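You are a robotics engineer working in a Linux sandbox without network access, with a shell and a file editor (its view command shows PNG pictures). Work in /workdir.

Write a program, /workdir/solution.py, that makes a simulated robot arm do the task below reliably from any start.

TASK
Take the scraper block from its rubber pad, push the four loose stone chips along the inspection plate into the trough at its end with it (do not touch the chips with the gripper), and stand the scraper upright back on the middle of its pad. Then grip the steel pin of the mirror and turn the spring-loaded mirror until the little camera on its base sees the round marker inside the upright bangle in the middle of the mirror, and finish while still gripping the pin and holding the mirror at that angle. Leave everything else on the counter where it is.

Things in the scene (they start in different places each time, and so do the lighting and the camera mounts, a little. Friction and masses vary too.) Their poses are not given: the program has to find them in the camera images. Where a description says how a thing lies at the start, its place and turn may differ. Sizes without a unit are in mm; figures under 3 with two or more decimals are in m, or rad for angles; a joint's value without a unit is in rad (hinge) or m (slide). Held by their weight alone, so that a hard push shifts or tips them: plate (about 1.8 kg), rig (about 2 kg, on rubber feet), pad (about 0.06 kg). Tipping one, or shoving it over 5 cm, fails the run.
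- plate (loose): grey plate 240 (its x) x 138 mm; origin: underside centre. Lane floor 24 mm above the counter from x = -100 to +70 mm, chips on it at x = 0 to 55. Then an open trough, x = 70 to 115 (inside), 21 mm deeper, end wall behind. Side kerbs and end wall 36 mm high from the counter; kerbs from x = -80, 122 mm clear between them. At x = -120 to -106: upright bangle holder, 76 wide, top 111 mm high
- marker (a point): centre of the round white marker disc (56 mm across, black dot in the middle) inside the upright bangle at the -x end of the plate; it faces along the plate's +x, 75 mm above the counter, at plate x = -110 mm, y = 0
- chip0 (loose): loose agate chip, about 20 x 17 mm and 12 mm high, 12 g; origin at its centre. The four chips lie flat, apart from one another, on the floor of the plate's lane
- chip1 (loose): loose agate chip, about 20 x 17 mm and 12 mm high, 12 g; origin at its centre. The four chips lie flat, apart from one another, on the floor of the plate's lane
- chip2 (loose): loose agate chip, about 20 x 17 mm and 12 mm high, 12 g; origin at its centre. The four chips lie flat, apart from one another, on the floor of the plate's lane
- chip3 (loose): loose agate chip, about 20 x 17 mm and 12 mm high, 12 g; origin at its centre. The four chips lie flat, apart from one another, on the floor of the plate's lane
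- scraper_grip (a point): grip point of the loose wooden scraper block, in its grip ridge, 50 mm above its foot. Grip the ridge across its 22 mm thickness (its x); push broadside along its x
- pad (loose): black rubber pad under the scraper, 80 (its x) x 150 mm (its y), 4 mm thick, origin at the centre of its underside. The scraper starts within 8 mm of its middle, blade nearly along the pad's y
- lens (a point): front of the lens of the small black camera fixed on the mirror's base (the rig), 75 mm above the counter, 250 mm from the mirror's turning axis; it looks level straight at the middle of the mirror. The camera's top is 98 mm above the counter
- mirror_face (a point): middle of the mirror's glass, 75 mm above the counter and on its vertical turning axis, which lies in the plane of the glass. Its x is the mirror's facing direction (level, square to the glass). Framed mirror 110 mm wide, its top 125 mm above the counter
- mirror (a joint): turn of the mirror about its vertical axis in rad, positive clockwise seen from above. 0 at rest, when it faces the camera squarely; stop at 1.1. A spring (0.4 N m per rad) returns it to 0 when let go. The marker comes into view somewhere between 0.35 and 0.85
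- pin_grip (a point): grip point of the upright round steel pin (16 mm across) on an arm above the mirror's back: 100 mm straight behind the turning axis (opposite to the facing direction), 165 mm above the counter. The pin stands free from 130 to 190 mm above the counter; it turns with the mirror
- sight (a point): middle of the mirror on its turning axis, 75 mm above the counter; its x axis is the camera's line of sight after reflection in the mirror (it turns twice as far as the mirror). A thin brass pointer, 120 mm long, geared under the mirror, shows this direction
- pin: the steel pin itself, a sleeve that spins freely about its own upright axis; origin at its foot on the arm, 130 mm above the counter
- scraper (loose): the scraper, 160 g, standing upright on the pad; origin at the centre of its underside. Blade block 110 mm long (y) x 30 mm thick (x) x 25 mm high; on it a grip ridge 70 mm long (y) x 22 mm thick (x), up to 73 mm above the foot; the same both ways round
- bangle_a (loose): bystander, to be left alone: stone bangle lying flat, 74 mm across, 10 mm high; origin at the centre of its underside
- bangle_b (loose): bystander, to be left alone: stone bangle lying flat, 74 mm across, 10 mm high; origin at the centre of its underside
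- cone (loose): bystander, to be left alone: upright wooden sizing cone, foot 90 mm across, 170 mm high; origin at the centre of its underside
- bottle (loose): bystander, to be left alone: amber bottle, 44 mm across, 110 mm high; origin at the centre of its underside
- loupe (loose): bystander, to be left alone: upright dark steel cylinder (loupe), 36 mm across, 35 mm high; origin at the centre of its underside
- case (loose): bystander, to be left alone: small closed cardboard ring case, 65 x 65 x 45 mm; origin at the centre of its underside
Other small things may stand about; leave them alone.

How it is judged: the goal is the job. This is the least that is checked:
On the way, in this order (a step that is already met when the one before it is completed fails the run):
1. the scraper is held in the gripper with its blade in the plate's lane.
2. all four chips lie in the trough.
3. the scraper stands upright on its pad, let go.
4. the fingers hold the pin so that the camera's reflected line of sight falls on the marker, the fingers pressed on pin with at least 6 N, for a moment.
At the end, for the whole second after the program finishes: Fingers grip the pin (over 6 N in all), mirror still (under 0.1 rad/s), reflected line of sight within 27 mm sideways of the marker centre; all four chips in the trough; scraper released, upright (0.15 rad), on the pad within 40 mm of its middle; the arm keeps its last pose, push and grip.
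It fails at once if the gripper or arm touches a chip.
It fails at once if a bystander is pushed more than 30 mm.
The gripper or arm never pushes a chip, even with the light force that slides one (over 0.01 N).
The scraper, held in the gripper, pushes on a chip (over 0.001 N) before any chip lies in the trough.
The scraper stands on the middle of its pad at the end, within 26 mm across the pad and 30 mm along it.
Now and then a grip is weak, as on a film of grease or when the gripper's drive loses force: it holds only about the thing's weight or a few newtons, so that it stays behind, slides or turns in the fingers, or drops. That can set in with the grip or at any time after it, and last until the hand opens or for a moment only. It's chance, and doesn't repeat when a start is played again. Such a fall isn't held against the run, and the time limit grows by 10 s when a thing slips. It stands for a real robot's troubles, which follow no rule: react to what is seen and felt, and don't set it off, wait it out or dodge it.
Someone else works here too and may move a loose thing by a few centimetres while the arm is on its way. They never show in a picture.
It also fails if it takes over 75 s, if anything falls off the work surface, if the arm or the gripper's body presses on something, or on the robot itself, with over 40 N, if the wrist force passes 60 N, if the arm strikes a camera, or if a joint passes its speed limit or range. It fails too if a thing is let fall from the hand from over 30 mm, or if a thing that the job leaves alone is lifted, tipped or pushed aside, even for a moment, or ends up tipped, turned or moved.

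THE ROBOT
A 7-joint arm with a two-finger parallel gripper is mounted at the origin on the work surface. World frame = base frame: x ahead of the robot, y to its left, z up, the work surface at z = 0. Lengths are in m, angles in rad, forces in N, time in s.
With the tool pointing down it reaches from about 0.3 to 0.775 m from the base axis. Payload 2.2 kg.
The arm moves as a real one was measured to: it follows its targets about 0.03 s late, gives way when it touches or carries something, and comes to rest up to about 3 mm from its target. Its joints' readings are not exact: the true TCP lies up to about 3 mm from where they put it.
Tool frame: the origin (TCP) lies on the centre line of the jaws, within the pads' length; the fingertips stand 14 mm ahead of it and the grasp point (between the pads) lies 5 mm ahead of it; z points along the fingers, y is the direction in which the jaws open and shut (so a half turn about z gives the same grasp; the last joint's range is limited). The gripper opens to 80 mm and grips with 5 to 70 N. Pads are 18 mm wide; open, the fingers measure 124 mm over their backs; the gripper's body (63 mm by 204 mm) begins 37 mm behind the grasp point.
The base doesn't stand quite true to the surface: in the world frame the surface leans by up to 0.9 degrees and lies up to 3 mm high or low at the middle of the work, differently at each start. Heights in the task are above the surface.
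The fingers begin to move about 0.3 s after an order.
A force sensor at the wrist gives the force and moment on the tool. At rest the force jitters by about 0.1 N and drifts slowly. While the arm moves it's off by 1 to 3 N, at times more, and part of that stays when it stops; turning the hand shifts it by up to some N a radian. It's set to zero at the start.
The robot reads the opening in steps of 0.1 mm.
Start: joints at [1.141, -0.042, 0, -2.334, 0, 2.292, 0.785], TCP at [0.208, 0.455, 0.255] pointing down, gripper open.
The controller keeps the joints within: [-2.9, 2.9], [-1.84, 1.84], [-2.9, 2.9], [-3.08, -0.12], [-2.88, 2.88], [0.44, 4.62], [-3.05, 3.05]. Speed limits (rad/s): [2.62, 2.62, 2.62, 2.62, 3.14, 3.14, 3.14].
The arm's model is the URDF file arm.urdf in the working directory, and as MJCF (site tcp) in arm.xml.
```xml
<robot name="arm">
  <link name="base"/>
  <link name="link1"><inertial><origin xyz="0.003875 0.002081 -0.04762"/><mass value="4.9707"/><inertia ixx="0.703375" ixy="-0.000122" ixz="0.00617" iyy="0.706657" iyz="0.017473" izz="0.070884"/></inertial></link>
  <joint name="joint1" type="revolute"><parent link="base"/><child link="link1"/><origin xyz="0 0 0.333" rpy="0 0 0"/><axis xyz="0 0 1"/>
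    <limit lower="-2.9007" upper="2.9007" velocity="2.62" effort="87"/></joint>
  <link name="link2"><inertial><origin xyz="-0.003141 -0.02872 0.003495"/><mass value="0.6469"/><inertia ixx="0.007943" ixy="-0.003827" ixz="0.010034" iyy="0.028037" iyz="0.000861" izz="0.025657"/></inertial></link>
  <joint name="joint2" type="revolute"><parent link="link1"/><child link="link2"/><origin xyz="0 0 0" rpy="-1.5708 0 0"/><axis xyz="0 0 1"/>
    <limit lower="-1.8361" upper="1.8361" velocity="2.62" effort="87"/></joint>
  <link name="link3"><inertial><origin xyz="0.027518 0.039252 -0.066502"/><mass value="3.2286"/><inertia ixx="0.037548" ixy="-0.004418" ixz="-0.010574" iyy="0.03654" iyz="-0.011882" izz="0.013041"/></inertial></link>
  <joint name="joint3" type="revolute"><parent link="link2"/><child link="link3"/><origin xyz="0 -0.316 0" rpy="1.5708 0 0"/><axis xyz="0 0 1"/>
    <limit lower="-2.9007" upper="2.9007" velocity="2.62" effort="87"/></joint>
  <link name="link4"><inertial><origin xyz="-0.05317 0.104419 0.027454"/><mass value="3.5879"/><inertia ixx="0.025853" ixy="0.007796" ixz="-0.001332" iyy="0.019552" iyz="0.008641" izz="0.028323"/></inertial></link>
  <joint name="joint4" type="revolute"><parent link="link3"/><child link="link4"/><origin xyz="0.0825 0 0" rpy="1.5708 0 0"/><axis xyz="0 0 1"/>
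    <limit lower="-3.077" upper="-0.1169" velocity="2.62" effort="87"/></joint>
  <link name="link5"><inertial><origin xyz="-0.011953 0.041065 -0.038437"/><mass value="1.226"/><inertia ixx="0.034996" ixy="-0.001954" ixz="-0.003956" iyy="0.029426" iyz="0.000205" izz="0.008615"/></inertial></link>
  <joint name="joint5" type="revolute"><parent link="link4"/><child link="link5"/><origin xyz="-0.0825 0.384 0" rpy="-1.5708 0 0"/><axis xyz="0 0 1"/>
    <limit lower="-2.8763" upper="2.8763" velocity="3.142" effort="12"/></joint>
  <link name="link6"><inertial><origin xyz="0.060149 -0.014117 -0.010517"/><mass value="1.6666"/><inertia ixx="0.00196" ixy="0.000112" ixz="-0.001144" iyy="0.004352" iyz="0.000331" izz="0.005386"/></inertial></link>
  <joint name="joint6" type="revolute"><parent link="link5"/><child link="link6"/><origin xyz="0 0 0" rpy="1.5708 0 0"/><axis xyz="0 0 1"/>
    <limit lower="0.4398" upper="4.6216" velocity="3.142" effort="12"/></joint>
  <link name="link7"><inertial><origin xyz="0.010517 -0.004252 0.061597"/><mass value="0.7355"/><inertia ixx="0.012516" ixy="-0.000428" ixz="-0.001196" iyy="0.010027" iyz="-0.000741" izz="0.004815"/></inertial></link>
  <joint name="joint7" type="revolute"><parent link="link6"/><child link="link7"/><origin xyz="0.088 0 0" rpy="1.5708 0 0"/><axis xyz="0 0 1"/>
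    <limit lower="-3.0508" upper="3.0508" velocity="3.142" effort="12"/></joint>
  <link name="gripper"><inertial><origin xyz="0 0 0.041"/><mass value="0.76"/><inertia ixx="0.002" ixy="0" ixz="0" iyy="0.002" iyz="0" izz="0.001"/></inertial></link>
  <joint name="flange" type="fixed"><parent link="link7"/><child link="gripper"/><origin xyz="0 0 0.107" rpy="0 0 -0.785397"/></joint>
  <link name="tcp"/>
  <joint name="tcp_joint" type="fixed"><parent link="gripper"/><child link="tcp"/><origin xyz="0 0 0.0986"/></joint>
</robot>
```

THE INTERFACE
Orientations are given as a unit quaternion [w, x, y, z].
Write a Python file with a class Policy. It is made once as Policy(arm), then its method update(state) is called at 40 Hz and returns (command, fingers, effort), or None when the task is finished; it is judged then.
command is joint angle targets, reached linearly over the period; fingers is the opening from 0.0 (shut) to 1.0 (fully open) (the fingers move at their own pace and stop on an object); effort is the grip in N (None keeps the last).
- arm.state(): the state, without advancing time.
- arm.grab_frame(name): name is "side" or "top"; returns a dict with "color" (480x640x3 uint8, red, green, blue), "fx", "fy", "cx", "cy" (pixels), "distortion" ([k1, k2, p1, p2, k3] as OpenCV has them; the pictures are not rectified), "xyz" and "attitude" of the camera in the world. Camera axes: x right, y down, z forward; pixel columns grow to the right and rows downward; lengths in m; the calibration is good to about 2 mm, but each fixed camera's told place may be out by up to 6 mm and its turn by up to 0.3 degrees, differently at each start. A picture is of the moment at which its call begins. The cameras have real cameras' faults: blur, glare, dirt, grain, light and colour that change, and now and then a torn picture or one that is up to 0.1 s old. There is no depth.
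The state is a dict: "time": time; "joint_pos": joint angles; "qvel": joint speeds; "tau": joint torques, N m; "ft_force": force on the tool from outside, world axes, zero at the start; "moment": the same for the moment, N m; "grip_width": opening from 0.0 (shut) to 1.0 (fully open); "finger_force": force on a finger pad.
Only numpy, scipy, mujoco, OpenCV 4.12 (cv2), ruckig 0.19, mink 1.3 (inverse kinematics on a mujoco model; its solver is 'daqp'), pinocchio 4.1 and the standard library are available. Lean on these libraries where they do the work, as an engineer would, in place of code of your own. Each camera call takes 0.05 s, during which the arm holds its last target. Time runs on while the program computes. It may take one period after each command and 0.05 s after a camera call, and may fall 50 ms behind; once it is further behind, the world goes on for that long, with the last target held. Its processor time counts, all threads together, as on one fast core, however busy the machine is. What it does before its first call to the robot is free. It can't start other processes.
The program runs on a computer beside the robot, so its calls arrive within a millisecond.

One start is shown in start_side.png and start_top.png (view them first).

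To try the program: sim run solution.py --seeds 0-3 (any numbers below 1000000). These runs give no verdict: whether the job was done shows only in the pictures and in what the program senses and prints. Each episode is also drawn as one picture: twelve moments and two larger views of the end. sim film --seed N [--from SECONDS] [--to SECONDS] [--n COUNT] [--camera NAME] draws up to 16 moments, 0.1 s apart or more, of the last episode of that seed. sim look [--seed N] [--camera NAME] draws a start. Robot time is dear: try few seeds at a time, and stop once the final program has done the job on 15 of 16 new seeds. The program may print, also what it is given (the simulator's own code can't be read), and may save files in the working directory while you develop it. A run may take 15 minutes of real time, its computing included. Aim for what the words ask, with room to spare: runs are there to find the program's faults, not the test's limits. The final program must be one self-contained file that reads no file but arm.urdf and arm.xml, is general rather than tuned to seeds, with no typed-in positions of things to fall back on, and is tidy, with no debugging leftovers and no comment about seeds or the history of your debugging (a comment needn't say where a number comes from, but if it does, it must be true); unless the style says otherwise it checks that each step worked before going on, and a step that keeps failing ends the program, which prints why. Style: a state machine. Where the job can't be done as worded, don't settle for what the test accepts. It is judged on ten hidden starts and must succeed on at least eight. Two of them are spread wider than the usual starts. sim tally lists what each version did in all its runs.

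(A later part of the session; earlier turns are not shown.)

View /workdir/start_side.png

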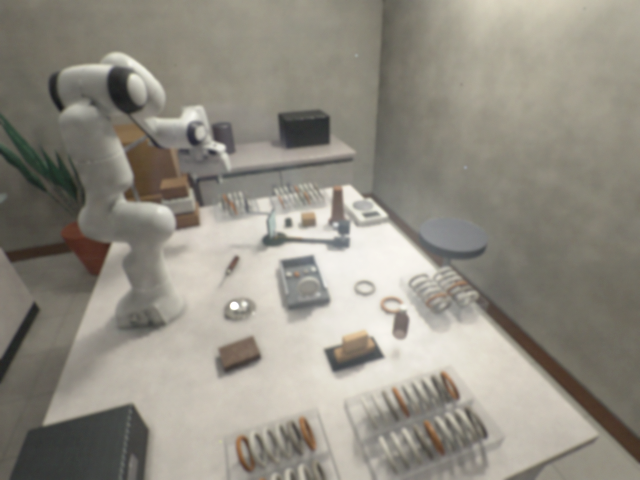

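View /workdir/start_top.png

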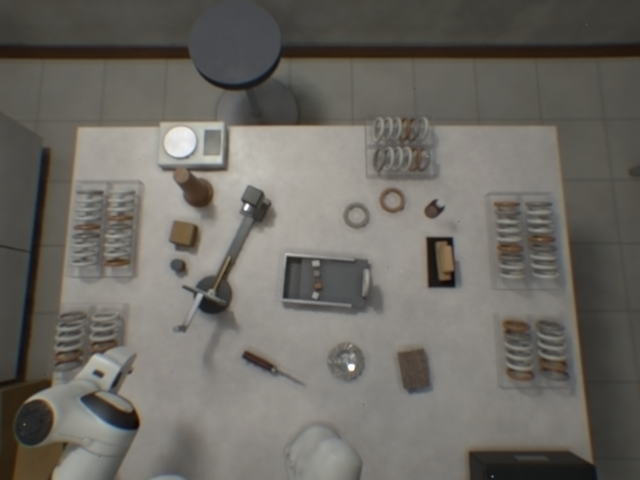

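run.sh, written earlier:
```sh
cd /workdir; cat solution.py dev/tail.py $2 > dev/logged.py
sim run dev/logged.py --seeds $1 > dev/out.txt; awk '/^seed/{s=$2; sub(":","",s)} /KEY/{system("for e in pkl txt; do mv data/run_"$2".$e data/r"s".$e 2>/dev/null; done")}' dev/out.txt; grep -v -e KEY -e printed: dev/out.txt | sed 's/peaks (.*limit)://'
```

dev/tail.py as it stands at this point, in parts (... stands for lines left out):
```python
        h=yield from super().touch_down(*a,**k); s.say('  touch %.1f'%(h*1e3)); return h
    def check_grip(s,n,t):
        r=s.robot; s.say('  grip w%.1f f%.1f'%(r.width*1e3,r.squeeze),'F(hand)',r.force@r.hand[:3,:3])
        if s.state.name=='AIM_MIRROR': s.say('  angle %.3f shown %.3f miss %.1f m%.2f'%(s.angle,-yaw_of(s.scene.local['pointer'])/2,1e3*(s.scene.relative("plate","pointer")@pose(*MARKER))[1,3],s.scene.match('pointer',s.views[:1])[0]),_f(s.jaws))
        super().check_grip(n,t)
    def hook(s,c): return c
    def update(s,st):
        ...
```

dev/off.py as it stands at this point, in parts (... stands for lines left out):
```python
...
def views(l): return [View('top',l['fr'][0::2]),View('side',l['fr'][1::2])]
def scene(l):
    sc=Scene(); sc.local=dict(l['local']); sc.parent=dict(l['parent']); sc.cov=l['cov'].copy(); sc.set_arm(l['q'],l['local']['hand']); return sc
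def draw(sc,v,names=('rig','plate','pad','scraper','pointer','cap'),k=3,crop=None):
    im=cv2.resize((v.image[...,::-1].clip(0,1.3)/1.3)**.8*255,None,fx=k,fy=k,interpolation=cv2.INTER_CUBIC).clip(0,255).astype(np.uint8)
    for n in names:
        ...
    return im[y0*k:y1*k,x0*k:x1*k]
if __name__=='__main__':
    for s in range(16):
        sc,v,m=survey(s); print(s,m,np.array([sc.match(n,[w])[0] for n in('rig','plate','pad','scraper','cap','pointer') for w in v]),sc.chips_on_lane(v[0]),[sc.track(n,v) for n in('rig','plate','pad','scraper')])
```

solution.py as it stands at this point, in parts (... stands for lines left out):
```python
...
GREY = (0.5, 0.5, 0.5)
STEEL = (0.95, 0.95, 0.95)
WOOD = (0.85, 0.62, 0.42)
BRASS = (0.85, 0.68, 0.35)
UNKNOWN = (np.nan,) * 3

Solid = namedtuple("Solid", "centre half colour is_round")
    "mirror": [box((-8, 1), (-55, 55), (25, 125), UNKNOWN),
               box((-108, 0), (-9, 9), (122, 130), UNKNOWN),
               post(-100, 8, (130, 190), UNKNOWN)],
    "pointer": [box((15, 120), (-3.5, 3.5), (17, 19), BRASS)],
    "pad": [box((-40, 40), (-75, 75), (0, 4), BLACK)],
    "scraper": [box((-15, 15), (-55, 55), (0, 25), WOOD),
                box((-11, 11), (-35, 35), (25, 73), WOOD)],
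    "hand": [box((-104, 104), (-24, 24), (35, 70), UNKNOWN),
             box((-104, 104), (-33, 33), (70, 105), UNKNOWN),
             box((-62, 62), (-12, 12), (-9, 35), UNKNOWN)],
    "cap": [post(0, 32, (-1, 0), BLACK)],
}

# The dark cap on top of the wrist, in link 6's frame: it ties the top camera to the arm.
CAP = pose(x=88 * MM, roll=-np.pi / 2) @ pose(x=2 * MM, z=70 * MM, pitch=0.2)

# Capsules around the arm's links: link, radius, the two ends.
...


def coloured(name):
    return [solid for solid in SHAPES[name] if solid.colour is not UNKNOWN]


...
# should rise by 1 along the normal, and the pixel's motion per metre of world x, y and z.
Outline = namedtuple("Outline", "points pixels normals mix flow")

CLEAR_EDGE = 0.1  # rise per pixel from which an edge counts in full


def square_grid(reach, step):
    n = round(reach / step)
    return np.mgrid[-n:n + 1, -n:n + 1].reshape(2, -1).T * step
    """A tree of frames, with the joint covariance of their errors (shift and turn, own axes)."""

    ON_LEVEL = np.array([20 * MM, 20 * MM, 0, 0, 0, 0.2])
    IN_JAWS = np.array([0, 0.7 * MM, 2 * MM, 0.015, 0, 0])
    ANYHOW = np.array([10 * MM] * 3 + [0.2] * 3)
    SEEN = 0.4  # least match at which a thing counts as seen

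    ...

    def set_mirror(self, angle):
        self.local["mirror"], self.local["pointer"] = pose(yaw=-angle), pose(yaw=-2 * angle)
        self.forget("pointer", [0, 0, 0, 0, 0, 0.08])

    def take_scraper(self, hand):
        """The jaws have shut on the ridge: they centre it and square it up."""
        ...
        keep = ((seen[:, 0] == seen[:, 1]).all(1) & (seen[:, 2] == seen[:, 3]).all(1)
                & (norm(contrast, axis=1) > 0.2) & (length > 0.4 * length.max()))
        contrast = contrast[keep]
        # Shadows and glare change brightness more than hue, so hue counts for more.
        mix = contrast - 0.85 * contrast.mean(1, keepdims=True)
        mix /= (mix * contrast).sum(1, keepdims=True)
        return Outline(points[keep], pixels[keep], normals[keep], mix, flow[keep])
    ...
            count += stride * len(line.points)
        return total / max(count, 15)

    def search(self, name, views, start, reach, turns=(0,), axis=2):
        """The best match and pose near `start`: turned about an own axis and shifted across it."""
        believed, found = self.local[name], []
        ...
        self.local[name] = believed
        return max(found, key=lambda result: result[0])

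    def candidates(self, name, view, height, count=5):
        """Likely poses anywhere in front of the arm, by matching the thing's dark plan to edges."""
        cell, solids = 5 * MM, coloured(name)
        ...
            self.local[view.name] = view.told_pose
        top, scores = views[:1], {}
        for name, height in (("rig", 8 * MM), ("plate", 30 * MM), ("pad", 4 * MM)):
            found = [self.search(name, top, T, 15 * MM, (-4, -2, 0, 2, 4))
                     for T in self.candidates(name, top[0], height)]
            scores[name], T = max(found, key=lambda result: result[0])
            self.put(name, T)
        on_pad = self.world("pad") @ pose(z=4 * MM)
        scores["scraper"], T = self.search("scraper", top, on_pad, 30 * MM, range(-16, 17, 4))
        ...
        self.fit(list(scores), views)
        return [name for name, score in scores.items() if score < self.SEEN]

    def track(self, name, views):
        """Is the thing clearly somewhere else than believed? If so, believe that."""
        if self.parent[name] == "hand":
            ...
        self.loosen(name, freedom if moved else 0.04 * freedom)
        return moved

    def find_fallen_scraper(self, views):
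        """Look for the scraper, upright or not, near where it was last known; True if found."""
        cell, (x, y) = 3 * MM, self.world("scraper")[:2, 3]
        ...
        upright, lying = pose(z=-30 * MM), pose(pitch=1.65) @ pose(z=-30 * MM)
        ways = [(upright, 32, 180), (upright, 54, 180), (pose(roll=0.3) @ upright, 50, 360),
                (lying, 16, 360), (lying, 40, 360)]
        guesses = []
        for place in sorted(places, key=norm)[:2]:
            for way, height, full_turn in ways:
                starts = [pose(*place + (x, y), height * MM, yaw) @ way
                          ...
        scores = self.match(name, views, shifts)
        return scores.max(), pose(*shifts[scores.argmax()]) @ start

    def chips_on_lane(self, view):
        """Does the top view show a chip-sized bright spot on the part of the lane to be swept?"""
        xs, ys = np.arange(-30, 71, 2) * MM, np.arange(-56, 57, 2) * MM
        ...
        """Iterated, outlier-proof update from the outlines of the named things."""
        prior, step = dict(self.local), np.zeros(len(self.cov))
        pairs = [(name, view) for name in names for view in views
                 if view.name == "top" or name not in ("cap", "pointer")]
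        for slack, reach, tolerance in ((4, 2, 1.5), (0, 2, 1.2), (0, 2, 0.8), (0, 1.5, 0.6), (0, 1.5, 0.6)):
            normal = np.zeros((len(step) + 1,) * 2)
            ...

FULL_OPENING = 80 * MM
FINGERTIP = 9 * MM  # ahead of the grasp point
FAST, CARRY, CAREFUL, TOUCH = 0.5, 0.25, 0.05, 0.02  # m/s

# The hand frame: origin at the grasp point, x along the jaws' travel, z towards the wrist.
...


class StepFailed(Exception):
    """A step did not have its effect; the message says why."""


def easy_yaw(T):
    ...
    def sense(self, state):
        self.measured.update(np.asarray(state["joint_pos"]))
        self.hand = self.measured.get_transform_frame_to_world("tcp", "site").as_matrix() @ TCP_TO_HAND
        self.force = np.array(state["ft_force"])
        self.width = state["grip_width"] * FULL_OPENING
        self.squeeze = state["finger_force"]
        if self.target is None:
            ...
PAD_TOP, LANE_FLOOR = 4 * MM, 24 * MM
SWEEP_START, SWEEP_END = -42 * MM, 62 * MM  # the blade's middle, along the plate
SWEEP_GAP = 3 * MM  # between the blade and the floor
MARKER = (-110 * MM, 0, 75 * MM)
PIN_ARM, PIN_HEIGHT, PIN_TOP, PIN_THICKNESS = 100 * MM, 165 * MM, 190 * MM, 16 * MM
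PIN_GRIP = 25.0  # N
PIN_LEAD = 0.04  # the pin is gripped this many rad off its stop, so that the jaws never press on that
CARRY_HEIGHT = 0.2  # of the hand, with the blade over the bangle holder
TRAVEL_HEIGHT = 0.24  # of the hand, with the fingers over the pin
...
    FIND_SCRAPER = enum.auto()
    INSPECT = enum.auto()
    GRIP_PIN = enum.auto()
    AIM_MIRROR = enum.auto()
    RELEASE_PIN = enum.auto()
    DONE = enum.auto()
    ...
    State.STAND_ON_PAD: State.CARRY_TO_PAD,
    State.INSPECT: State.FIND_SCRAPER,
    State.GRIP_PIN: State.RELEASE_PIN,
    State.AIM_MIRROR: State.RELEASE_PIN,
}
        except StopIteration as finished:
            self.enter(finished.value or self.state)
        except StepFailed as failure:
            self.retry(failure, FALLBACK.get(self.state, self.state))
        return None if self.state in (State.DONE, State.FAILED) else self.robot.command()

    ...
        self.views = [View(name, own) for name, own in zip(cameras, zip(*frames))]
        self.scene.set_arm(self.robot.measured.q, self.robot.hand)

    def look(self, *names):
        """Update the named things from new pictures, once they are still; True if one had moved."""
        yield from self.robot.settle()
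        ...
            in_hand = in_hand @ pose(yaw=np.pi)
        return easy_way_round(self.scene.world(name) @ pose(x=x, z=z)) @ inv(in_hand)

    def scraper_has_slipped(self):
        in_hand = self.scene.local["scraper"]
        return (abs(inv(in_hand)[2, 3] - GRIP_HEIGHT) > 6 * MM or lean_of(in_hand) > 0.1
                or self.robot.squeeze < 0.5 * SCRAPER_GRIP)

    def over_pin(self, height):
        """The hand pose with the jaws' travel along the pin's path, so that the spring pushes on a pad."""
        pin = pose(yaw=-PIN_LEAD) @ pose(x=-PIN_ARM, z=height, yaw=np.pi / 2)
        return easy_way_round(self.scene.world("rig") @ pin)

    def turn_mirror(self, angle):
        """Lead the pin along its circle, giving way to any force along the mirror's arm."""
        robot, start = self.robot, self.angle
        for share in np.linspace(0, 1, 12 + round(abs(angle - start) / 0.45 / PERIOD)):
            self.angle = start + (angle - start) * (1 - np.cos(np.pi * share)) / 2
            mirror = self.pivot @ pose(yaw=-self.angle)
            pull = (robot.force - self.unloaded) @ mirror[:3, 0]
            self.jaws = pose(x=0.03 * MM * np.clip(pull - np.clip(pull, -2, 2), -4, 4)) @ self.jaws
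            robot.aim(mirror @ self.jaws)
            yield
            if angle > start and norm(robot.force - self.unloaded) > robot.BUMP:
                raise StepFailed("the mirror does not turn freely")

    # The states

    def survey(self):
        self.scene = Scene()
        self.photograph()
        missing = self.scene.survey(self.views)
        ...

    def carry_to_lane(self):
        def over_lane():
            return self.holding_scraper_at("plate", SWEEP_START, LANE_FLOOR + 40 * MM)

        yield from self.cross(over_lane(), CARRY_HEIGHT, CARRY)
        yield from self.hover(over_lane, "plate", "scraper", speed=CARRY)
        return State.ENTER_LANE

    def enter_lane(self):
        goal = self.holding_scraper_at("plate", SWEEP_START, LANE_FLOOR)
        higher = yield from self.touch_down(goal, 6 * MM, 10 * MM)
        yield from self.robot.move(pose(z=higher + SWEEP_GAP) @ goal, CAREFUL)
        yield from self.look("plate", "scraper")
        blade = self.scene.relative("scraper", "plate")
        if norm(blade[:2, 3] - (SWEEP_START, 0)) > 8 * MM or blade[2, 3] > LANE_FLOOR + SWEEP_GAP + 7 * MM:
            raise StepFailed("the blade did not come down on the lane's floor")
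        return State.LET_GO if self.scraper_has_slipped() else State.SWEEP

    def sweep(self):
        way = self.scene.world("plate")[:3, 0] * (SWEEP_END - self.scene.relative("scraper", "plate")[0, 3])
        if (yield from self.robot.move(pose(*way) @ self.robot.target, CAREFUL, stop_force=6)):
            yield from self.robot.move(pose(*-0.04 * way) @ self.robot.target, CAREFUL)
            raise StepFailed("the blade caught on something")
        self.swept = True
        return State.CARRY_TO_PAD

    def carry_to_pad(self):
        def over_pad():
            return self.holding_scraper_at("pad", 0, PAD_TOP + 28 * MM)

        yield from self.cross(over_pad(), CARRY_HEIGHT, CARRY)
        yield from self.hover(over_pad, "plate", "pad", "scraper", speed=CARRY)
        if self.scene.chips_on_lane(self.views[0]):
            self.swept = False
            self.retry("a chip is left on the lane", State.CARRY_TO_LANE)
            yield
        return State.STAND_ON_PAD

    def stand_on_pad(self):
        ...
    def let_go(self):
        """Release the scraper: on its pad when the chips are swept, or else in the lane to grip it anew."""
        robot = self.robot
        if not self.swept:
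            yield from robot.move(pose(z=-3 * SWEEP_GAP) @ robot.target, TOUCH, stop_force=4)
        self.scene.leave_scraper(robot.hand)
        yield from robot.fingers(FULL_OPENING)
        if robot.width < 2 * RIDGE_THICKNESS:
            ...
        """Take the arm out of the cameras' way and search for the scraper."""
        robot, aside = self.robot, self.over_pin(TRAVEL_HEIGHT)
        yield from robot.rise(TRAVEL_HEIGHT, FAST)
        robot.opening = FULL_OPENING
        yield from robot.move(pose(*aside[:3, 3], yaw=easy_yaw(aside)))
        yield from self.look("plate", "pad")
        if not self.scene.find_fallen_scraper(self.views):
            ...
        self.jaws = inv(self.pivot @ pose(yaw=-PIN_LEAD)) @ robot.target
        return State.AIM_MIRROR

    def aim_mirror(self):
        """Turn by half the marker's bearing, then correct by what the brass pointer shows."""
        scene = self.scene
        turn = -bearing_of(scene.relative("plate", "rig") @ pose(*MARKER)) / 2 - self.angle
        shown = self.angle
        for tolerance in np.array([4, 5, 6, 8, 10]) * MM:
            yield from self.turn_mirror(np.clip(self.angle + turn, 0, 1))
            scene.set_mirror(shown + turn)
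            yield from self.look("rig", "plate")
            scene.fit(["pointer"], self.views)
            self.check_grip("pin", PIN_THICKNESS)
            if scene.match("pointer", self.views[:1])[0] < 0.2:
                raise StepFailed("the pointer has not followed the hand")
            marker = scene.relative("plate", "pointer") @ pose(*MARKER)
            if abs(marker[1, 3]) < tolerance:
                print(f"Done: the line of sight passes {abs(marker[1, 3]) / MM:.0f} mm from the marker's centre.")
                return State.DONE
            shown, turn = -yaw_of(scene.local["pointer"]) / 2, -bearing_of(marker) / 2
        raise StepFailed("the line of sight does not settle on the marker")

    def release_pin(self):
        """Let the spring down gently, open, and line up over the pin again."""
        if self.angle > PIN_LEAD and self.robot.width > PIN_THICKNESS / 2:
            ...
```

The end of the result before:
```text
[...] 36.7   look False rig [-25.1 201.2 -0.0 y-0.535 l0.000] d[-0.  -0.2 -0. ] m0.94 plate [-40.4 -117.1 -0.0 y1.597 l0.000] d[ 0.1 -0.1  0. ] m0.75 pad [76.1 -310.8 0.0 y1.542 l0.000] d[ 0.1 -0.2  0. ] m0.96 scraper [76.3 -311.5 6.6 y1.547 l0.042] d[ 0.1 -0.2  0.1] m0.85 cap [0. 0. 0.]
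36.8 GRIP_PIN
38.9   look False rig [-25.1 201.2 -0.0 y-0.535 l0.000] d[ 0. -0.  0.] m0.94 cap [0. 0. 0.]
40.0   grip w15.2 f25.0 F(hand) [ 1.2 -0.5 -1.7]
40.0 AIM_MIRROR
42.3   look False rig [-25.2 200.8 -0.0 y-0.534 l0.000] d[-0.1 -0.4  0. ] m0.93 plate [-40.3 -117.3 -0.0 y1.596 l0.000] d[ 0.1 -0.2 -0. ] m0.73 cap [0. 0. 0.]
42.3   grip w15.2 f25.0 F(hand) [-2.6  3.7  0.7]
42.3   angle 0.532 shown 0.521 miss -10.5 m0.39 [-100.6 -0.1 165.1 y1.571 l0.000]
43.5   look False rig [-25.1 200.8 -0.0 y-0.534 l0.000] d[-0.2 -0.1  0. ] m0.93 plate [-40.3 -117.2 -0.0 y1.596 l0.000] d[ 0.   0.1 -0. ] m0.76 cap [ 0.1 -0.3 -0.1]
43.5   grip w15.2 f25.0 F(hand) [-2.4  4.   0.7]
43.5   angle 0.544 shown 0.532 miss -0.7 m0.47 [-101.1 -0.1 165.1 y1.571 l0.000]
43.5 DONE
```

```bash
cd /workdir; export OPENBLAS_NUM_THREADS=1; cat > dev/v1.py <<'E'
from off import *
def around(sc,v,T,names,h=32,k=5):
    c=v.project(sc.world(v.name),T[None,:3,3])[0].astype(int); return draw(sc,v,names,k,(c[0]-h,c[1]-h,c[0]+h,c[1]+h))
if __name__=='__main__':
  rows=[]
  for s in sys.argv[1:]:
    log,L=load(s); r=[]
    first=lambda n:[l for l in L if l['state']==n][0]
    for n,names in(('REACH_SCRAPER',['pad','scraper']),('GRIP_SCRAPER',['pad','scraper']),('CARRY_TO_LANE',['plate','scraper']),('ENTER_LANE',['plate','scraper'])):
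        l=first(n);sc=scene(l);v=views(l);sc.fit(names,v);r.append(around(sc,v[1],sc.world('scraper')@pose(z=.01),names,40,4))
    l=L[-1];sc=scene(l);v=views(l);sc.fit(['rig'],v);sc.fit(['pointer'],v)
    for nm in([],['pointer']):r.append(around(sc,v[0],sc.world('pointer')@pose(x=.05),nm))
    rows.append(np.hstack(r))
  cv2.imwrite('pics/a.png',np.vstack(rows))
E
python3 dev/v1.py 0 1 2 3
```

View /workdir/pics/a.png

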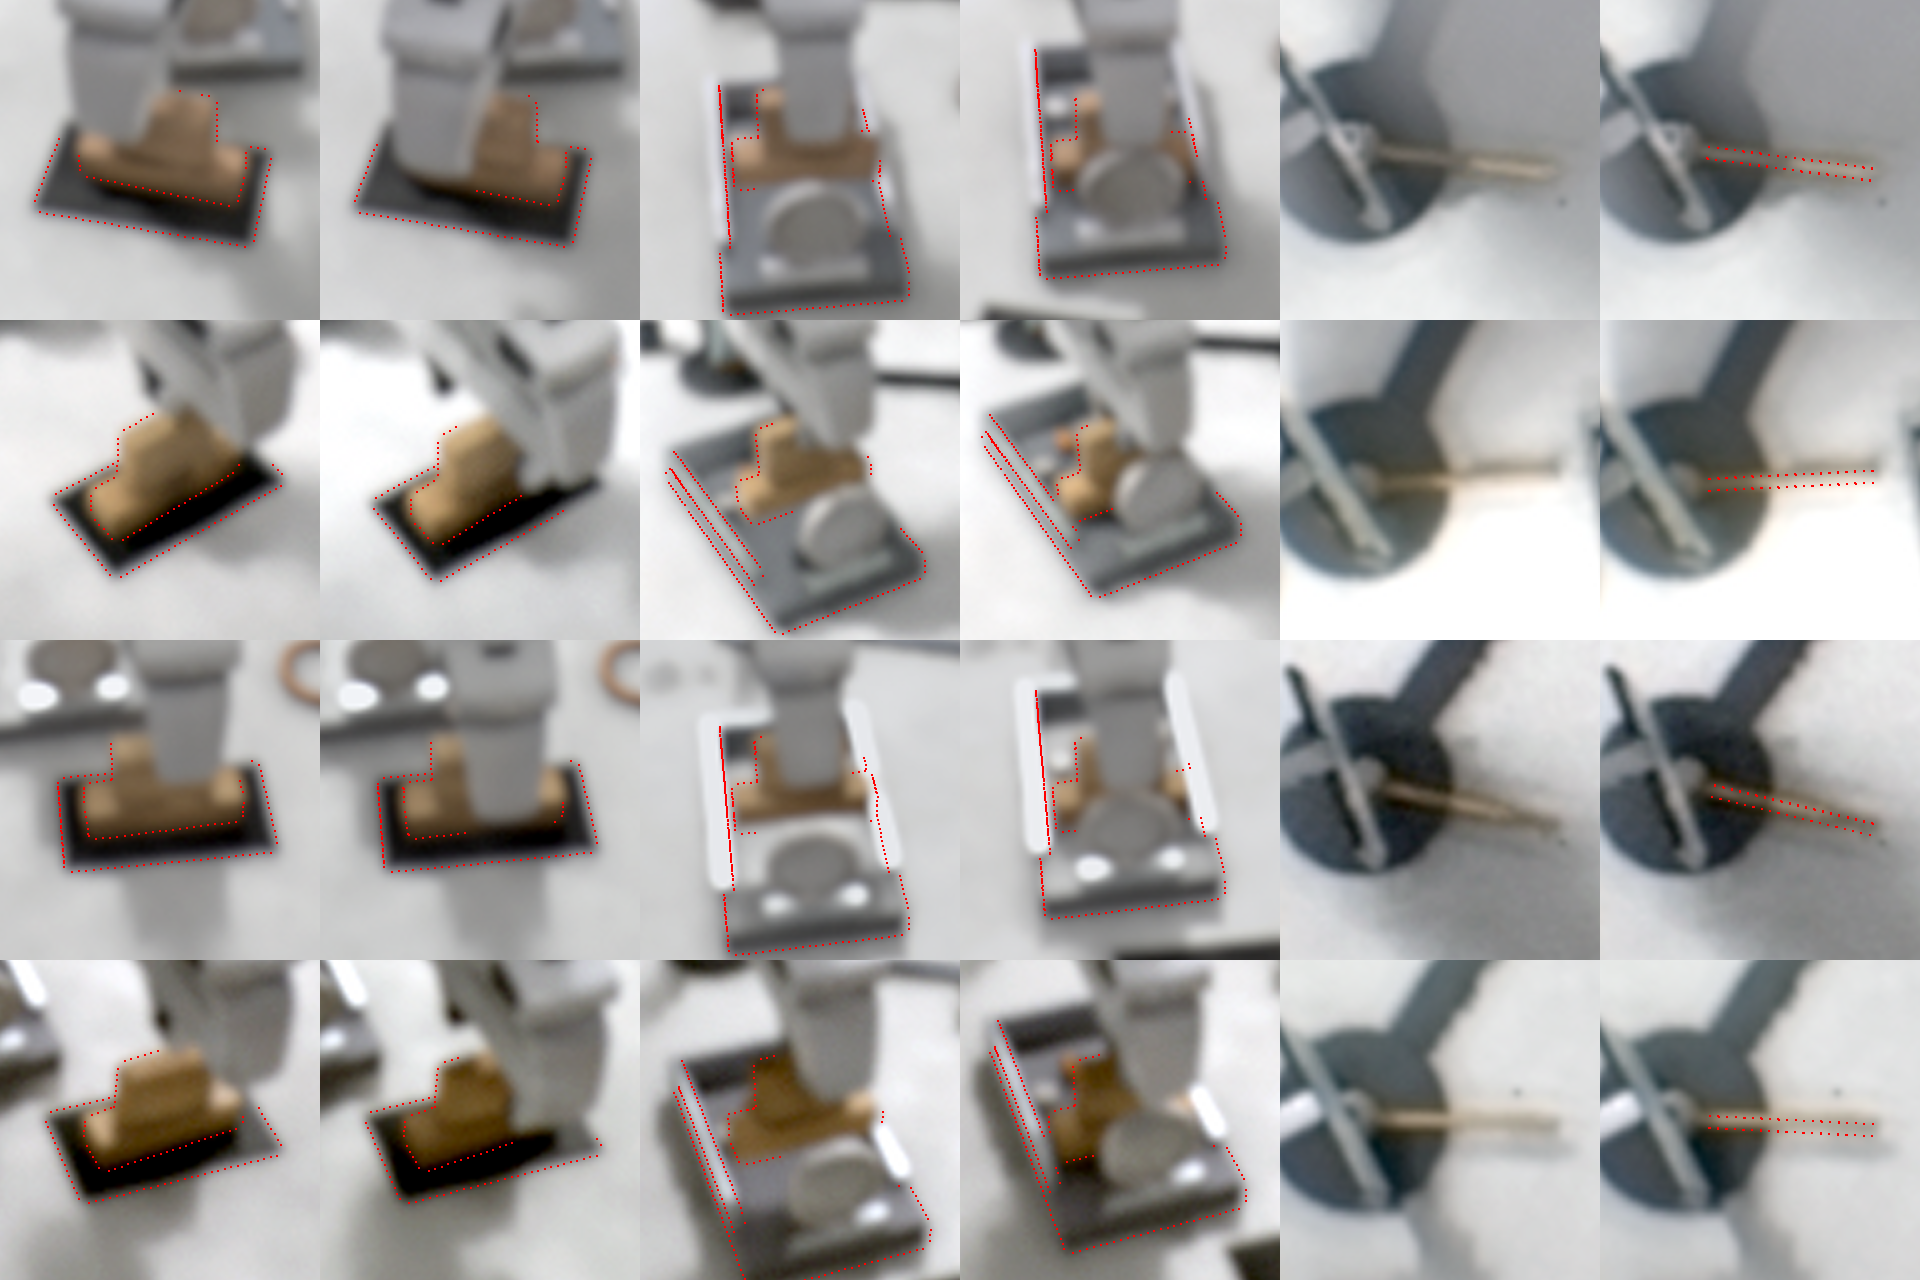

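```bash
cd /workdir; export OPENBLAS_NUM_THREADS=1; python3 - <<'E'
s=open('solution.py').read()
s=s.replace('"cap": [post(0, 32, (-1, 0), BLACK)],','"cap": [post(0, 32, (-0.1, 0), BLACK),\n            post(0, 38, (-1, -0.1), WHITE)],')
s=s.replace("if solid.colour is not UNKNOWN]","if solid.colour not in (UNKNOWN, WHITE)]")
open('solution.py','w').write(s)
E
cat > dev/c1.py <<'E'
from off import *
from scipy.optimize import least_squares
D=[]
for s in sys.argv[1:]:
    log,L=load(s); cam=L[-1]['local']['top']; o=[]; last=np.zeros(7)
    for l in L[1:]:
        if norm(l['q']-last)<.08: continue
        last=l['q'];sc=scene(l); sc.local['top']=cam; v=views(l)[0]; ln=sc.outline('cap',v)
        if len(ln.points)<10: continue
        m,st=v.find_edges(ln,3); k=st>.05
        o.append((sc.world('cap')@inv(CAP),v.rays(np.eye(4),(ln.pixels+m[:,None]*ln.normals)[k]),l['state']))
    D.append((v.told_pose,o))
def one(p,cam,W,rays):
    C=W@pose(x=.088,roll=-np.pi/2)@pose(x=p[0]*MM,y=p[4]*MM,z=p[1]*MM,pitch=p[2]); T=inv(C)@cam
    d=rays@T[:3,:3].T; P=T[:3,3]-d*(T[2,3]/d[:,2:]); return P[:,:2]*1e3
def res(x):
    r=[]
    for i,(told,o) in enumerate(D):
        e=x[5+6*i:11+6*i]; cam=told@from_step(e*([.003]*3+[.0025]*3)); r.append(e*1.5)
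        for W,rays,_ in o:
            d=(norm(one(x,cam,W,rays),axis=1)-x[3])/.7; r.append(.5*np.sign(d)*np.sqrt(np.log1p(d*d)))
    return np.concatenate(r)
x=least_squares(res,np.r_[2,70,.2,32,0,np.zeros(6*len(D))]).x; print(x[:5]); print(x[5:].reshape(-1,6))
for i,(told,o) in enumerate(D):
    cam=told@from_step(x[5+6*i:11+6*i]*([.003]*3+[.0025]*3)); out=[]
    for W,rays,n in o:
        P=one(x,cam,W,rays); f=least_squares(lambda c:norm(P-c[:2],axis=1)-c[2],[0,0,32],loss='cauchy',f_scale=.7); out.append('%s%s'%(n[-4:],f.x.round(1)))
    print(*out)
E
python3 dev/c1.py 0 1 2 3
cat > dev/c2.py <<'E'
from off import *
def ptr(sc,v,mix):
    xs,ys=np.arange(22,118,1.5)*MM,np.arange(-20,20.1,.25)*MM
    im=v.sample(sc.plan_pixels(v,'pointer',xs,ys,18*MM))@mix
    r=-ndimage.gaussian_filter1d(im,12,order=2,mode='nearest')*144
    A,B=np.meshgrid(np.arange(-.15,.15,.002),np.arange(-3,3.1,.25)*MM,indexing='ij')
    j=np.rint((A[...,None]*xs+B[...,None]-ys[0])/.25/MM).astype(int).clip(0,len(ys)-1)
    S=r[np.arange(len(xs)),j].mean(-1); i=np.unravel_index(S.argmax(),S.shape)
    return 'free %.3f %.1f fixed %.3f s%.3f'%(A[i],B[i]*1e3,A[S[:,12].argmax(),0],S.max())
Y=np.array([.5,.5,-1]);Y2=np.array([1,0,-1])
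for s in range(0,16,2):
    sc,v,_=survey(s); print(s,ptr(sc,v[0],Y),'|',ptr(sc,v[0],Y2),'|',ptr(sc,v[0],np.ones(3)/3))
for s in range(4):
    log,L=load(s)
    for l in L:
        if l['state']=='AIM_MIRROR':
            sc=scene(l);v=views(l);sc.fit(['rig'],v);print('turned',s,ptr(sc,v[0],Y),'|',ptr(sc,v[0],Y2))
log,L=load(1)
for i,(n,st,h,g) in enumerate(log):
    if st['time']>31.5 and i%6==0: print(n,'%.2f'%st['time'],st['ft_force'],st['ft_force']@h[:3,:3],(inv(g)@h)[:3,3]*1e3,st['grip_width']*80)
E
python3 dev/c2.py
```

```text
[-0.89 75.69  0.17 33.69 -1.55]
[[ 0.38  1.06 -0.42 -0.67 -0.12 -1.55]
 [ 1.36 -1.58 -1.01  0.74  0.91 -0.36]
 [ 0.36  0.75  1.17 -1.   -0.66 -1.  ]
 [-0.22  0.18  0.44 -0.24 -0.86 -0.13]]
APER[-0.1  0.1 33.7] APER[ 0.1 -0.  33.7] LANE[ 0.1  0.3 33.8] LANE[ 0.1  0.  33.7] _PAD[-0.1 -0.4 33.7] PECT[-0.  -0.2 33.7] _PIN[-0.1  0.1 33.6] RROR[ 0.1 -0.1 33.6]
APER[-0.1  0.2 33.5] APER[ 0.1  0.1 33.5] LANE[-0.1  0.5 33.8] LANE[ 0.3  0.2 33.8] _PAD[-0.1 -0.7 33.6] PECT[-0.3 -0.3 33.6] _PIN[-0.   0.2 33.7] RROR[ 0.1 -0.  33.6]
APER[-0.1  0.1 33.9] APER[ 0.2 -0.2 33.9] LANE[ 0.   0.3 33.9] LANE[ 0.5  0.2 34.1] _PAD[-0.1 -0.4 33.8] PECT[-0.3 -0.2 33.6] _PIN[ 0.   0.1 33.7] _PIN[-0.4  0.  33.5] _PIN[ 0.   0.1 33.7] RROR[ 0.5 -0.3 33.6]
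APER[-0.  -0.  33.7] APER[ 0.3 -0.1 33.6] APER[-0.1  0.2 33.6] APER[ 0.2 -0.2 33.6] LANE[-0.   0.3 33.8] LANE[ 0.2  0.1 33.9] _PAD[-0.4 -0.3 33.4] PECT[ 0.  -0.1 33.7] _PIN[ 0.1  0.3 33.8] RROR[-0.1 -0.1 33.6]
0 free 0.012 -0.2 fixed 0.008 s0.009 | free 0.012 -0.5 fixed 0.008 s0.014 | free 0.004 -0.2 fixed 0.002 s0.053
2 free -0.008 2.0 fixed 0.018 s0.019 | free -0.008 2.0 fixed 0.018 s0.030 | free -0.002 1.2 fixed 0.014 s0.170
4 free 0.006 1.0 fixed 0.018 s0.010 | free 0.006 0.8 fixed 0.018 s0.014 | free 0.000 0.0 fixed 0.000 s0.084
6 free -0.008 1.2 fixed 0.006 s0.013 | free 0.004 1.0 fixed 0.014 s0.015 | free -0.002 0.0 fixed -0.002 s0.088
8 free 0.024 -1.0 fixed 0.012 s0.018 | free 0.018 -1.2 fixed 0.004 s0.027 | free 0.006 -1.2 fixed -0.008 s0.143
10 free 0.004 -0.2 fixed 0.002 s0.017 | free 0.004 0.5 fixed 0.010 s0.019 | free 0.000 0.0 fixed 0.000 s0.117
12 free -0.016 3.0 fixed 0.018 s0.018 | free -0.010 3.0 fixed 0.024 s0.023 | free 0.000 0.0 fixed 0.000 s0.160
14 free -0.012 1.0 fixed 0.000 s0.023 | free -0.004 0.5 fixed 0.004 s0.033 | free 0.000 0.0 fixed 0.000 s0.109
turned 0 free -0.028 2.0 fixed -0.002 s0.012 | free -0.014 1.0 fixed -0.002 s0.018
turned 1 free 0.022 1.5 fixed 0.048 s0.016 | free 0.022 1.5 fixed 0.044 s0.022
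turned 1 free -0.032 1.2 fixed -0.014 s0.013 | free -0.032 1.0 fixed -0.014 s0.018
turned 2 free 0.020 -1.0 fixed 0.002 s0.013 | free 0.034 -1.2 fixed 0.014 s0.018
turned 3 free 0.120 -1.0 fixed 0.106 s0.016 | free 0.120 -1.0 fixed 0.108 s0.023
turned 3 free 0.076 -0.8 fixed 0.064 s0.015 | free 0.086 -1.2 fixed 0.068 s0.020
GRIP_PIN 31.95 [-0.09  1.51  0.12] [1.28 0.81 0.11] [ 0.15 -0.06  0.08] 79.9542857142857
GRIP_PIN 32.10 [-0.1   1.47 -0.18] [ 1.24  0.8  -0.19] [ 0.15 -0.06  0.08] 79.9542857142857
GRIP_PIN 32.25 [-0.14  1.55  0.24] [1.29 0.87 0.22] [ 0.16 -0.06  0.09] 79.26857142857143
GRIP_PIN 32.40 [0.   1.44 0.18] [1.26 0.7  0.17] [ 0.15 -0.06  0.08] 66.78857142857143
GRIP_PIN 32.55 [-0.18  1.54  0.29] [1.26 0.91 0.28] [ 0.15 -0.06  0.08] 51.977142857142844
GRIP_PIN 32.70 [-0.13  1.61  0.36] [1.34 0.89 0.35] [ 0.15 -0.05  0.08] 37.16571428571429
GRIP_PIN 32.85 [-0.11  1.42  0.26] [1.2  0.78 0.25] [ 0.15 -0.06  0.08] 22.217142857142854
GRIP_PIN 33.00 [ 1.79  3.28 -1.76] [ 3.73 -0.01 -1.76] [ 0.3  -0.04  0.14] 15.222857142857142
AIM_MIRROR 33.15 [ 1.9   3.27 -1.88] [ 3.78 -0.1  -1.88] [-0.33 -0.04  0.15] 15.222857142857142
AIM_MIRROR 33.30 [ 0.89  0.93 -0.94] [ 1.25 -0.31 -0.93] [-2.91 -0.09  0.16] 15.222857142857142
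AIM_MIRROR 33.45 [ 0.68  1.15 -0.76] [ 1.34  0.05 -0.76] [-4.09  0.05  0.14] 15.222857142857142
AIM_MIRROR 33.60 [-0.88  1.23 -1.15] [ 0.45  1.43 -1.17] [-4.47  0.3   0.12] 15.222857142857142
AIM_MIRROR 33.75 [-1.17  1.38 -1.22] [ 0.24  1.78 -1.24] [-4.96  0.57  0.1 ] 15.222857142857142
AIM_MIRROR 33.90 [-1.75  1.14 -0.4 ] [-0.5   2.02 -0.43] [-4.89  0.87  0.08] 15.222857142857142
AIM_MIRROR 34.05 [-2.36  1.3  -0.4 ] [-1.03  2.49 -0.45] [-4.45  1.16  0.07] 15.222857142857142
AIM_MIRROR 34.20 [-2.48  1.22 -0.54] [-1.32  2.42 -0.58] [-3.7   1.42  0.05] 15.222857142857142
AIM_MIRROR 34.35 [-1.75  0.72 -0.48] [-1.07  1.55 -0.51] [-2.69  1.61  0.04] 15.222857142857142
AIM_MIRROR 34.50 [-1.81  1.1  -0.33] [-0.93  1.9  -0.37] [-1.9   1.67  0.04] 15.222857142857142
AIM_MIRROR 34.65 [-2.47  1.29 -0.02] [-1.38  2.42 -0.06] [-1.89  1.64  0.05] 15.222857142857142
AIM_MIRROR 34.80 [-3.13  2.22 -0.37] [-1.44  3.56 -0.43] [-0.81  1.58  0.06] 15.222857142857142
AIM_MIRROR 35.45 [-3.28  2.89 -0.26] [-1.21  4.2  -0.32] [-0.89  1.43  0.06] 15.222857142857142
AIM_MIRROR 35.60 [-3.23  2.32 -0.12] [-1.54  3.66 -0.18] [-1.28  1.37  0.05] 15.222857142857142
AIM_MIRROR 35.75 [-2.94  2.69  0.02] [-1.14  3.82 -0.04] [-0.07  1.4   0.05] 15.222857142857142
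AIM_MIRROR 35.90 [-3.34  3.14  0.21] [-1.25  4.42  0.14] [-0.08  1.36  0.04] 15.222857142857142
AIM_MIRROR 36.05 [-4.39  4.39  0.58] [-1.5   6.03  0.49] [-0.06  1.23  0.04] 15.222857142857142
```

```bash
cd /workdir; export OPENBLAS_NUM_THREADS=1; cat > dev/ed.py <<'E'
class Ed:
    def __init__(s,f='/workdir/solution.py'): s.f=f; s.s=open(f).read()
    def r(s,a,b):
        assert s.s.count(a)==1,(s.s.count(a),a); s.s=s.s.replace(a,b)
    def between(s,a,b,new):
        i=s.s.index(a); j=s.s.index(b,i) if b else len(s.s); s.s=s.s[:i]+new+s.s[j:]
    def save(s): open(s.f,'w').write(s.s)
E
python3 - <<'E'
import sys; sys.path.insert(0,'dev')
from ed import Ed
e=Ed()
e.r('post(0, 32, (-0.1, 0), BLACK)','post(0, 33.7, (-0.1, 0), BLACK)'); e.r('post(0, 38, (-1, -0.1)','post(0, 40, (-1, -0.1)')
e.r('pose(x=2 * MM, z=70 * MM, pitch=0.2)','pose(x=-0.5 * MM, z=75.5 * MM, pitch=0.17)')
e.r('    "pointer": [box((15, 120), (-3.5, 3.5), (17, 19), BRASS)],\n','    "pointer": [box((15, 120), (-5, 5), (17, 19), UNKNOWN)],\n'); e.r('BRASS = (0.85, 0.68, 0.35)\n','')
e.r('        self.forget("pointer", [0, 0, 0, 0, 0, 0.08])\n','')
e.r('name not in ("cap", "pointer")]','name != "cap"]')
e.r('''        # Shadows and glare change brightness more than hue, so hue counts for more.
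        mix = contrast - 0.85 *''','''        # Shadows and glare change brightness more than hue, so hue counts for more.
        mix = contrast - 0.96 *''')
e.r("    IN_JAWS = np.array([0, 0.7 * MM, 2 * MM, 0.015, 0, 0])\n","")
e.between('    def search(self','    def candidates','''    def search(self, name, views, start, reach, degrees):
        """The best match, and its pose, among level shifts and turns of `start`."""
        believed, found = self.local[name], []
        shifts = square_grid(reach, 3 * MM) @ np.eye(2, 3)
        for turn in np.radians(degrees):
            T = displaced(start, [0, 0, 0, 0, 0, turn])
            self.put(name, T)
            scores = self.match(name, views, shifts)
            found.append(Match(scores.max(), pose(*shifts[scores.argmax()]) @ T))
        self.local[name] = believed
        return best_of(found)

''')
e.r('CLEAR_EDGE = 0.1 ','Match = namedtuple("Match", "score pose")\n\nCLEAR_EDGE = 0.1 ')
e.r('def square_grid','def best_of(matches):\n    return max(matches, key=lambda match: match.score, default=Match(0.0, None))\n\n\ndef square_grid')
e.r('''            found = [self.search(name, top, T, 15 * MM, (-4, -2, 0, 2, 4))
                     for T in self.candidates(name, top[0], height)]
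            scores[name], T = max(found, key=lambda result: result[0])
''','''            scores[name], T = best_of(self.search(name, top, T, 15 * MM, range(-4, 5, 2))
                                      for T in self.candidates(name, top[0], height))
''')
e.between('    def track(self','    def find_fallen','''    def track(self, names, views):
        """Update the named things from new pictures; returns those that have been moved."""
        moved, refit = [], ["cap"]
        for name in names:
            believed = self.world(name)
            here = self.search(name, views, believed, 6 * MM, (-2.5, 0, 2.5))
            there = self.search(name, views, believed, 51 * MM, np.arange(-15, 16, 2.5))
            if there.score > max(here.score + 0.08, self.SEEN):
                self.put(name, there.pose)
                self.loosen(name, self.ON_LEVEL)
                moved.append(name)
            elif len(self.outline(name, views[0]).points) > 50:  # the side view alone is too coarse
                self.loosen(name, 0.05 * self.ON_LEVEL)
                refit.append(name)
        self.fit(moved + refit, views)
        return moved

''')
e.between('        guesses = []\n','    def chips_on_lane','''        guesses = [self.search("scraper", views, pose(*place + (x, y), height * MM) @ way,
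                               18 * MM, range(0, full_turn, 12))
                   for place in sorted(places, key=norm)[:2] for way, height, full_turn in ways]
        believed, cov, fits = dict(self.local), self.cov, []
        for guess in sorted(guesses, key=lambda match: -match.score)[:4]:
            self.put("scraper", guess.pose)
            for _ in range(2):
                self.cov = np.zeros_like(cov)
                self.loosen("scraper", self.ANYHOW)
                self.fit(["scraper"], views)
            fits.append(Match(self.match("scraper", views)[0], self.world("scraper")))
        self.local, self.cov, best = believed, cov, best_of(fits)
        if best.score > self.SEEN:
            self.put("scraper", best.pose)
            self.forget("scraper", 0.3 * self.ANYHOW)
        return best.score > self.SEEN

    def read_pointer(self, view):
        """The reflected line of sight's bearing on the rig, from the brass pointer; None if unseen."""
        step = 0.25 * MM
        xs, ys = np.arange(22, 118, 1.5) * MM, np.arange(-45 * MM, 45 * MM, step)
        photo = view.sample(self.plan_pixels(view, "pointer", xs, ys, 18 * MM))
        turns = np.arange(-0.3, 0.3, 0.002)
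        columns = np.rint((np.outer(np.tan(turns), xs) - ys[0]) / step).astype(int)
        # Over the dark base the pointer is a bright line. Beyond, only its hue tells it from shadows.
        curves = []
        for mix, rows in (((0.3, 0.6, 0.1), xs < 48 * MM), ((0.5, 0.5, -1.0), xs > 60 * MM)):
            ridge = -ndimage.gaussian_filter1d(photo @ mix, 12, order=2, mode="nearest") * 12 ** 2
            curves.append(ridge[np.arange(len(xs)), columns][:, rows].mean(1))
        self.curves = [(round(turns[c.argmax()], 3), round(c.max(), 3)) for c in curves]  #DEV
        bright, yellow = (curve.clip(0) for curve in curves)
        best = (bright * yellow).argmax()
        if bright[best] < 0.01 or yellow[best] < 0.003:
            return None
        return yaw_of(self.local["pointer"]) + turns[best]

''')
e.r('''        self.force = np.array(state["ft_force"])
''','''        self.force, self.moment = np.array(state["ft_force"]), np.array(state["moment"])
''')
e.between('    def look(self','    def hover','''    def look(self, *names, settle=True):
        """Update the named things from new pictures, once they are still; True if one had moved."""
        if settle:
            yield from self.robot.settle()
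        for count in range(3):
            self.photograph()
            moved = self.scene.track(names, self.views)
            yield
            if not moved:
                break
        return count > 0

''')
e.between('    def scraper_has_slipped','    def over_pin','')
e.between('    def turn_mirror','    # The states','''    def turn_mirror(self, angle):
        """Lead the pin along its circle and come to rest, giving way to force along the mirror's arm."""
        robot, start = self.robot, self.angle
        shares = (1 - np.cos(np.linspace(0, np.pi, 8 + round(abs(angle - start) / 0.45 / PERIOD)))) / 2
        for share in np.r_[shares, np.ones(20)]:
            self.angle = start + (angle - start) * share
            mirror = self.pivot @ pose(yaw=-self.angle)
            pull = (robot.force - self.unloaded) @ mirror[:3, 0]
            self.jaws = pose(x=0.05 * MM * np.clip(pull - np.clip(pull, -1, 1), -4, 4)) @ self.jaws
            if share == 1:
                robot.retrim(0.05)
            robot.aim(mirror @ self.jaws)
            yield
            if angle > start and norm(robot.force - self.unloaded) > robot.BUMP:
                raise StepFailed("the mirror does not turn freely")

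''')
e.r("PIN_LEAD = 0.04","PIN_LEAD = 0.07")
e.r("LANE_FLOOR + 40 * MM","LANE_FLOOR + 30 * MM"); e.r("PAD_TOP + 28 * MM","PAD_TOP + 20 * MM")
e.r('over_lane, "plate", "scraper", speed','over_lane, "plate", speed'); e.r('"plate", "pad", "scraper", speed=CARRY','"plate", "pad", speed=CARRY')
e.between('    def enter_lane','    def sweep(','''    def enter_lane(self):
        """Feel for the floor. Touching early means a slid grip, or, earlier still, a kerb."""
        robot, scene = self.robot, self.scene
        goal = self.holding_scraper_at("plate", SWEEP_START, LANE_FLOOR)
        force, moment = robot.force, robot.moment
        higher = yield from self.touch_down(goal, 6 * MM, 10 * MM)
        if higher > 9 * MM:
            to_foot = (0, 0, -WRIST_SENSOR - GRIP_HEIGHT)
            tipping = robot.moment - moment - np.cross(to_foot, robot.force - force)
            side = np.sign(tipping @ scene.world("plate")[:3, 0])
            scene.put("scraper", pose(*side * 5 * MM * scene.world("plate")[:3, 1]) @ scene.world("scraper"))
            raise StepFailed("the blade came down on a kerb")
        if higher > 4.5 * MM or robot.squeeze < 0.5 * SCRAPER_GRIP:
            raise StepFailed("the scraper is slipping in the fingers", State.LET_GO)
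        yield from robot.move(pose(z=higher + SWEEP_GAP) @ goal, CAREFUL)
        if (yield from self.look("plate")):
            raise StepFailed("the plate has been moved")
        return State.SWEEP

''')
e.r('''    """A step did not have its effect; the message says why."""
''','''    """A step did not have its effect: why, and where to go on if not at the usual fallback."""

    def __init__(self, reason, fallback=None):
        super().__init__(reason)
        self.fallback = fallback
''')
e.r("self.retry(failure, FALLBACK","self.retry(failure, failure.fallback or FALLBACK")
e.r('''            self.retry("a chip is left on the lane", State.CARRY_TO_LANE)
            yield
''','''            raise StepFailed("a chip is left on the lane", State.CARRY_TO_LANE)
''')
e.r('''        if not self.swept:
            yield from robot.move(pose(z=-3 * SWEEP_GAP) @ robot.target, TOUCH, stop_force=4)
''','')
e.r("FAST, CARRY,","WRIST_SENSOR = 104 * MM  # behind the grasp point\nFAST, CARRY,")
e.r('''        robot.opening = FULL_OPENING
        yield from robot.move(pose(*aside''','''        self.gauged = False
        yield from robot.move(pose(*aside''')
e.between('    def aim_mirror','    def release_pin','''    def aim_mirror(self):
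        """Turn by half the marker's bearing, then correct by what the brass pointer shows."""
        scene, sight = self.scene, -2 * self.angle
        marker = scene.relative("plate", "rig") @ MARKER
        for tolerance in np.array([4, 5, 6, 8, 10]) * MM:
            yield from self.turn_mirror(np.clip(self.angle + (sight - bearing_of(marker)) / 2, 0, 1))
            scene.set_mirror(-bearing_of(marker) / 2)
            yield from self.look("rig", "plate", settle=False)
            sight, marker = scene.read_pointer(self.views[0]), scene.relative("plate", "rig") @ MARKER
            self.check_grip("pin", PIN_THICKNESS)
            if sight is None:
                raise StepFailed("the pointer has not followed the hand")
            miss = abs((pose(yaw=-sight) @ marker)[1, 3])
            if miss < tolerance:
                print(f"Done: the pointer aims {miss / MM:.0f} mm from the marker's centre.")
                return State.DONE
        raise StepFailed("the line of sight does not settle on the marker")

''')
e.r("MARKER = (-110 * MM, 0, 75 * MM)","MARKER = pose(x=-110 * MM, z=75 * MM)")
e.save()
e=Ed('dev/tail.py')
e.between("        if s.state.name=='AIM_MIRROR'","        super().check_grip","        if s.state.name=='AIM_MIRROR': s.say('  angle %.3f want %.3f'%(s.angle,-yaw_of(s.scene.local['pointer'])/2),*['(%.3f s%.3f)'%c for c in s.scene.curves],_f(s.jaws),'hand',_f(s.scene.relative('hand','mirror')))\n")
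e.save()
E
sed -i "s/,'pointer')/)/; s/'pointer','cap'/'cap'/; s/\[sc.track(n,v) for n in('rig','plate','pad','scraper')\]/sc.track(('rig','plate','pad','scraper'),v)/" dev/off.py; python3 dev/off.py && bash dev/run.sh 3-8; grep -E "touch|angle|grip|True|FAIL" data/r[3-8].txt
```

```text
6.5   touch -2.1
9.3   look True pad [75.2 -309.9 0.0 y1.550 l0.000] d[-0.2  0.2  0. ] m0.91 scraper [77.2 -306.6 4.0 y1.644 l0.000] d[ 2.2  5.8 -0. ] m0.80 cap [-0.1 -0.1  0. ]
9.3 FAIL the scraper has been moved
13.8   grip w21.5 f49.6 F(hand) [ 1.  -0.2 -0.6]
18.2   look True plate [-41.4 -116.3 -0.0 y1.596 l0.000] d[0.  0.1 0. ] m0.67 scraper [-0.2 -2.9 -71.1 y-3.140 l0.016] d[-0.2 -2.3  1. ] m0.79 cap [0. 0. 0.]
19.9   touch -0.5
21.9   look True plate [-41.6 -116.3 -0.0 y1.590 l0.000] d[-0.3 -0.1 -0. ] m0.67 scraper [-0.4 -1.6 -67.4 y-3.142 l0.060] d[-0.2  1.3  3.7] m0.79 cap [0. 0. 0.]
29.6   touch 2.2
35.2   look True rig [-25.1 201.3 -0.0 y-0.535 l0.000] d[-12.4  21.1  -0. ] m0.94 plate [-40.5 -117.0 -0.0 y1.597 l0.000] d[ 0.5 -0.2  0. ] m0.75 pad [76.0 -310.6 -0.0 y1.541 l0.000] d[ 0.2 -0.6  0. ] m0.96 scraper [76.2 -311.3 6.5 y1.548 l0.039] d[ 0.8 -1.2  0.4] m0.86 cap [0. 0. 0.]
40.0   grip w15.2 f25.0 F(hand) [ 1.2 -0.5 -1.7]
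42.3   grip w15.2 f25.0 F(hand) [-2.6  3.7  0.7]
42.3   angle 0.532 shown 0.521 miss -10.5 m0.39 [-100.6 -0.1 165.1 y1.571 l0.000]
43.5   grip w15.2 f25.0 F(hand) [-2.4  4.   0.7]
43.5   angle 0.544 shown 0.532 miss -0.7 m0.47 [-101.1 -0.1 165.1 y1.571 l0.000]
Traceback (most recent call last):
  File "/workdir/dev/off.py", line 25, in <module>
    sc,v,m=survey(s); print(s,m,np.array([sc.match(n,[w])[0] for n in('rig','plate','pad','scraper','cap') for w in v]),sc.chips_on_lane(v[0]),sc.track(('rig','plate','pad','scraper'),v))
           ~~~~~~^^^
  File "/workdir/dev/off.py", line 10, in survey
    sc=Scene(); sc.set_arm(Q0,hand(Q0)); return sc,v,sc.survey(v)
                              ~~~~^^^^
  File "/workdir/dev/off.py", line 7, in hand
    r=Robot(); r.sense(dict(joint_pos=q,ft_force=np.zeros(3),grip_width=1,finger_force=0,time=0)); return r.hand
               ~~~~~~~^^^^^^^^^^^^^^^^^^^^^^^^^^^^^^^^^^^^^^^^^^^^^^^^^^^^^^^^^^^^^^^^^^^^^^^^^^^
  File "/workdir/solution.py", line 627, in sense
    self.force, self.moment = np.array(state["ft_force"]), np.array(state["moment"])
                                                                    ~~~~~^^^^^^^^^^
KeyError: 'moment'
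```

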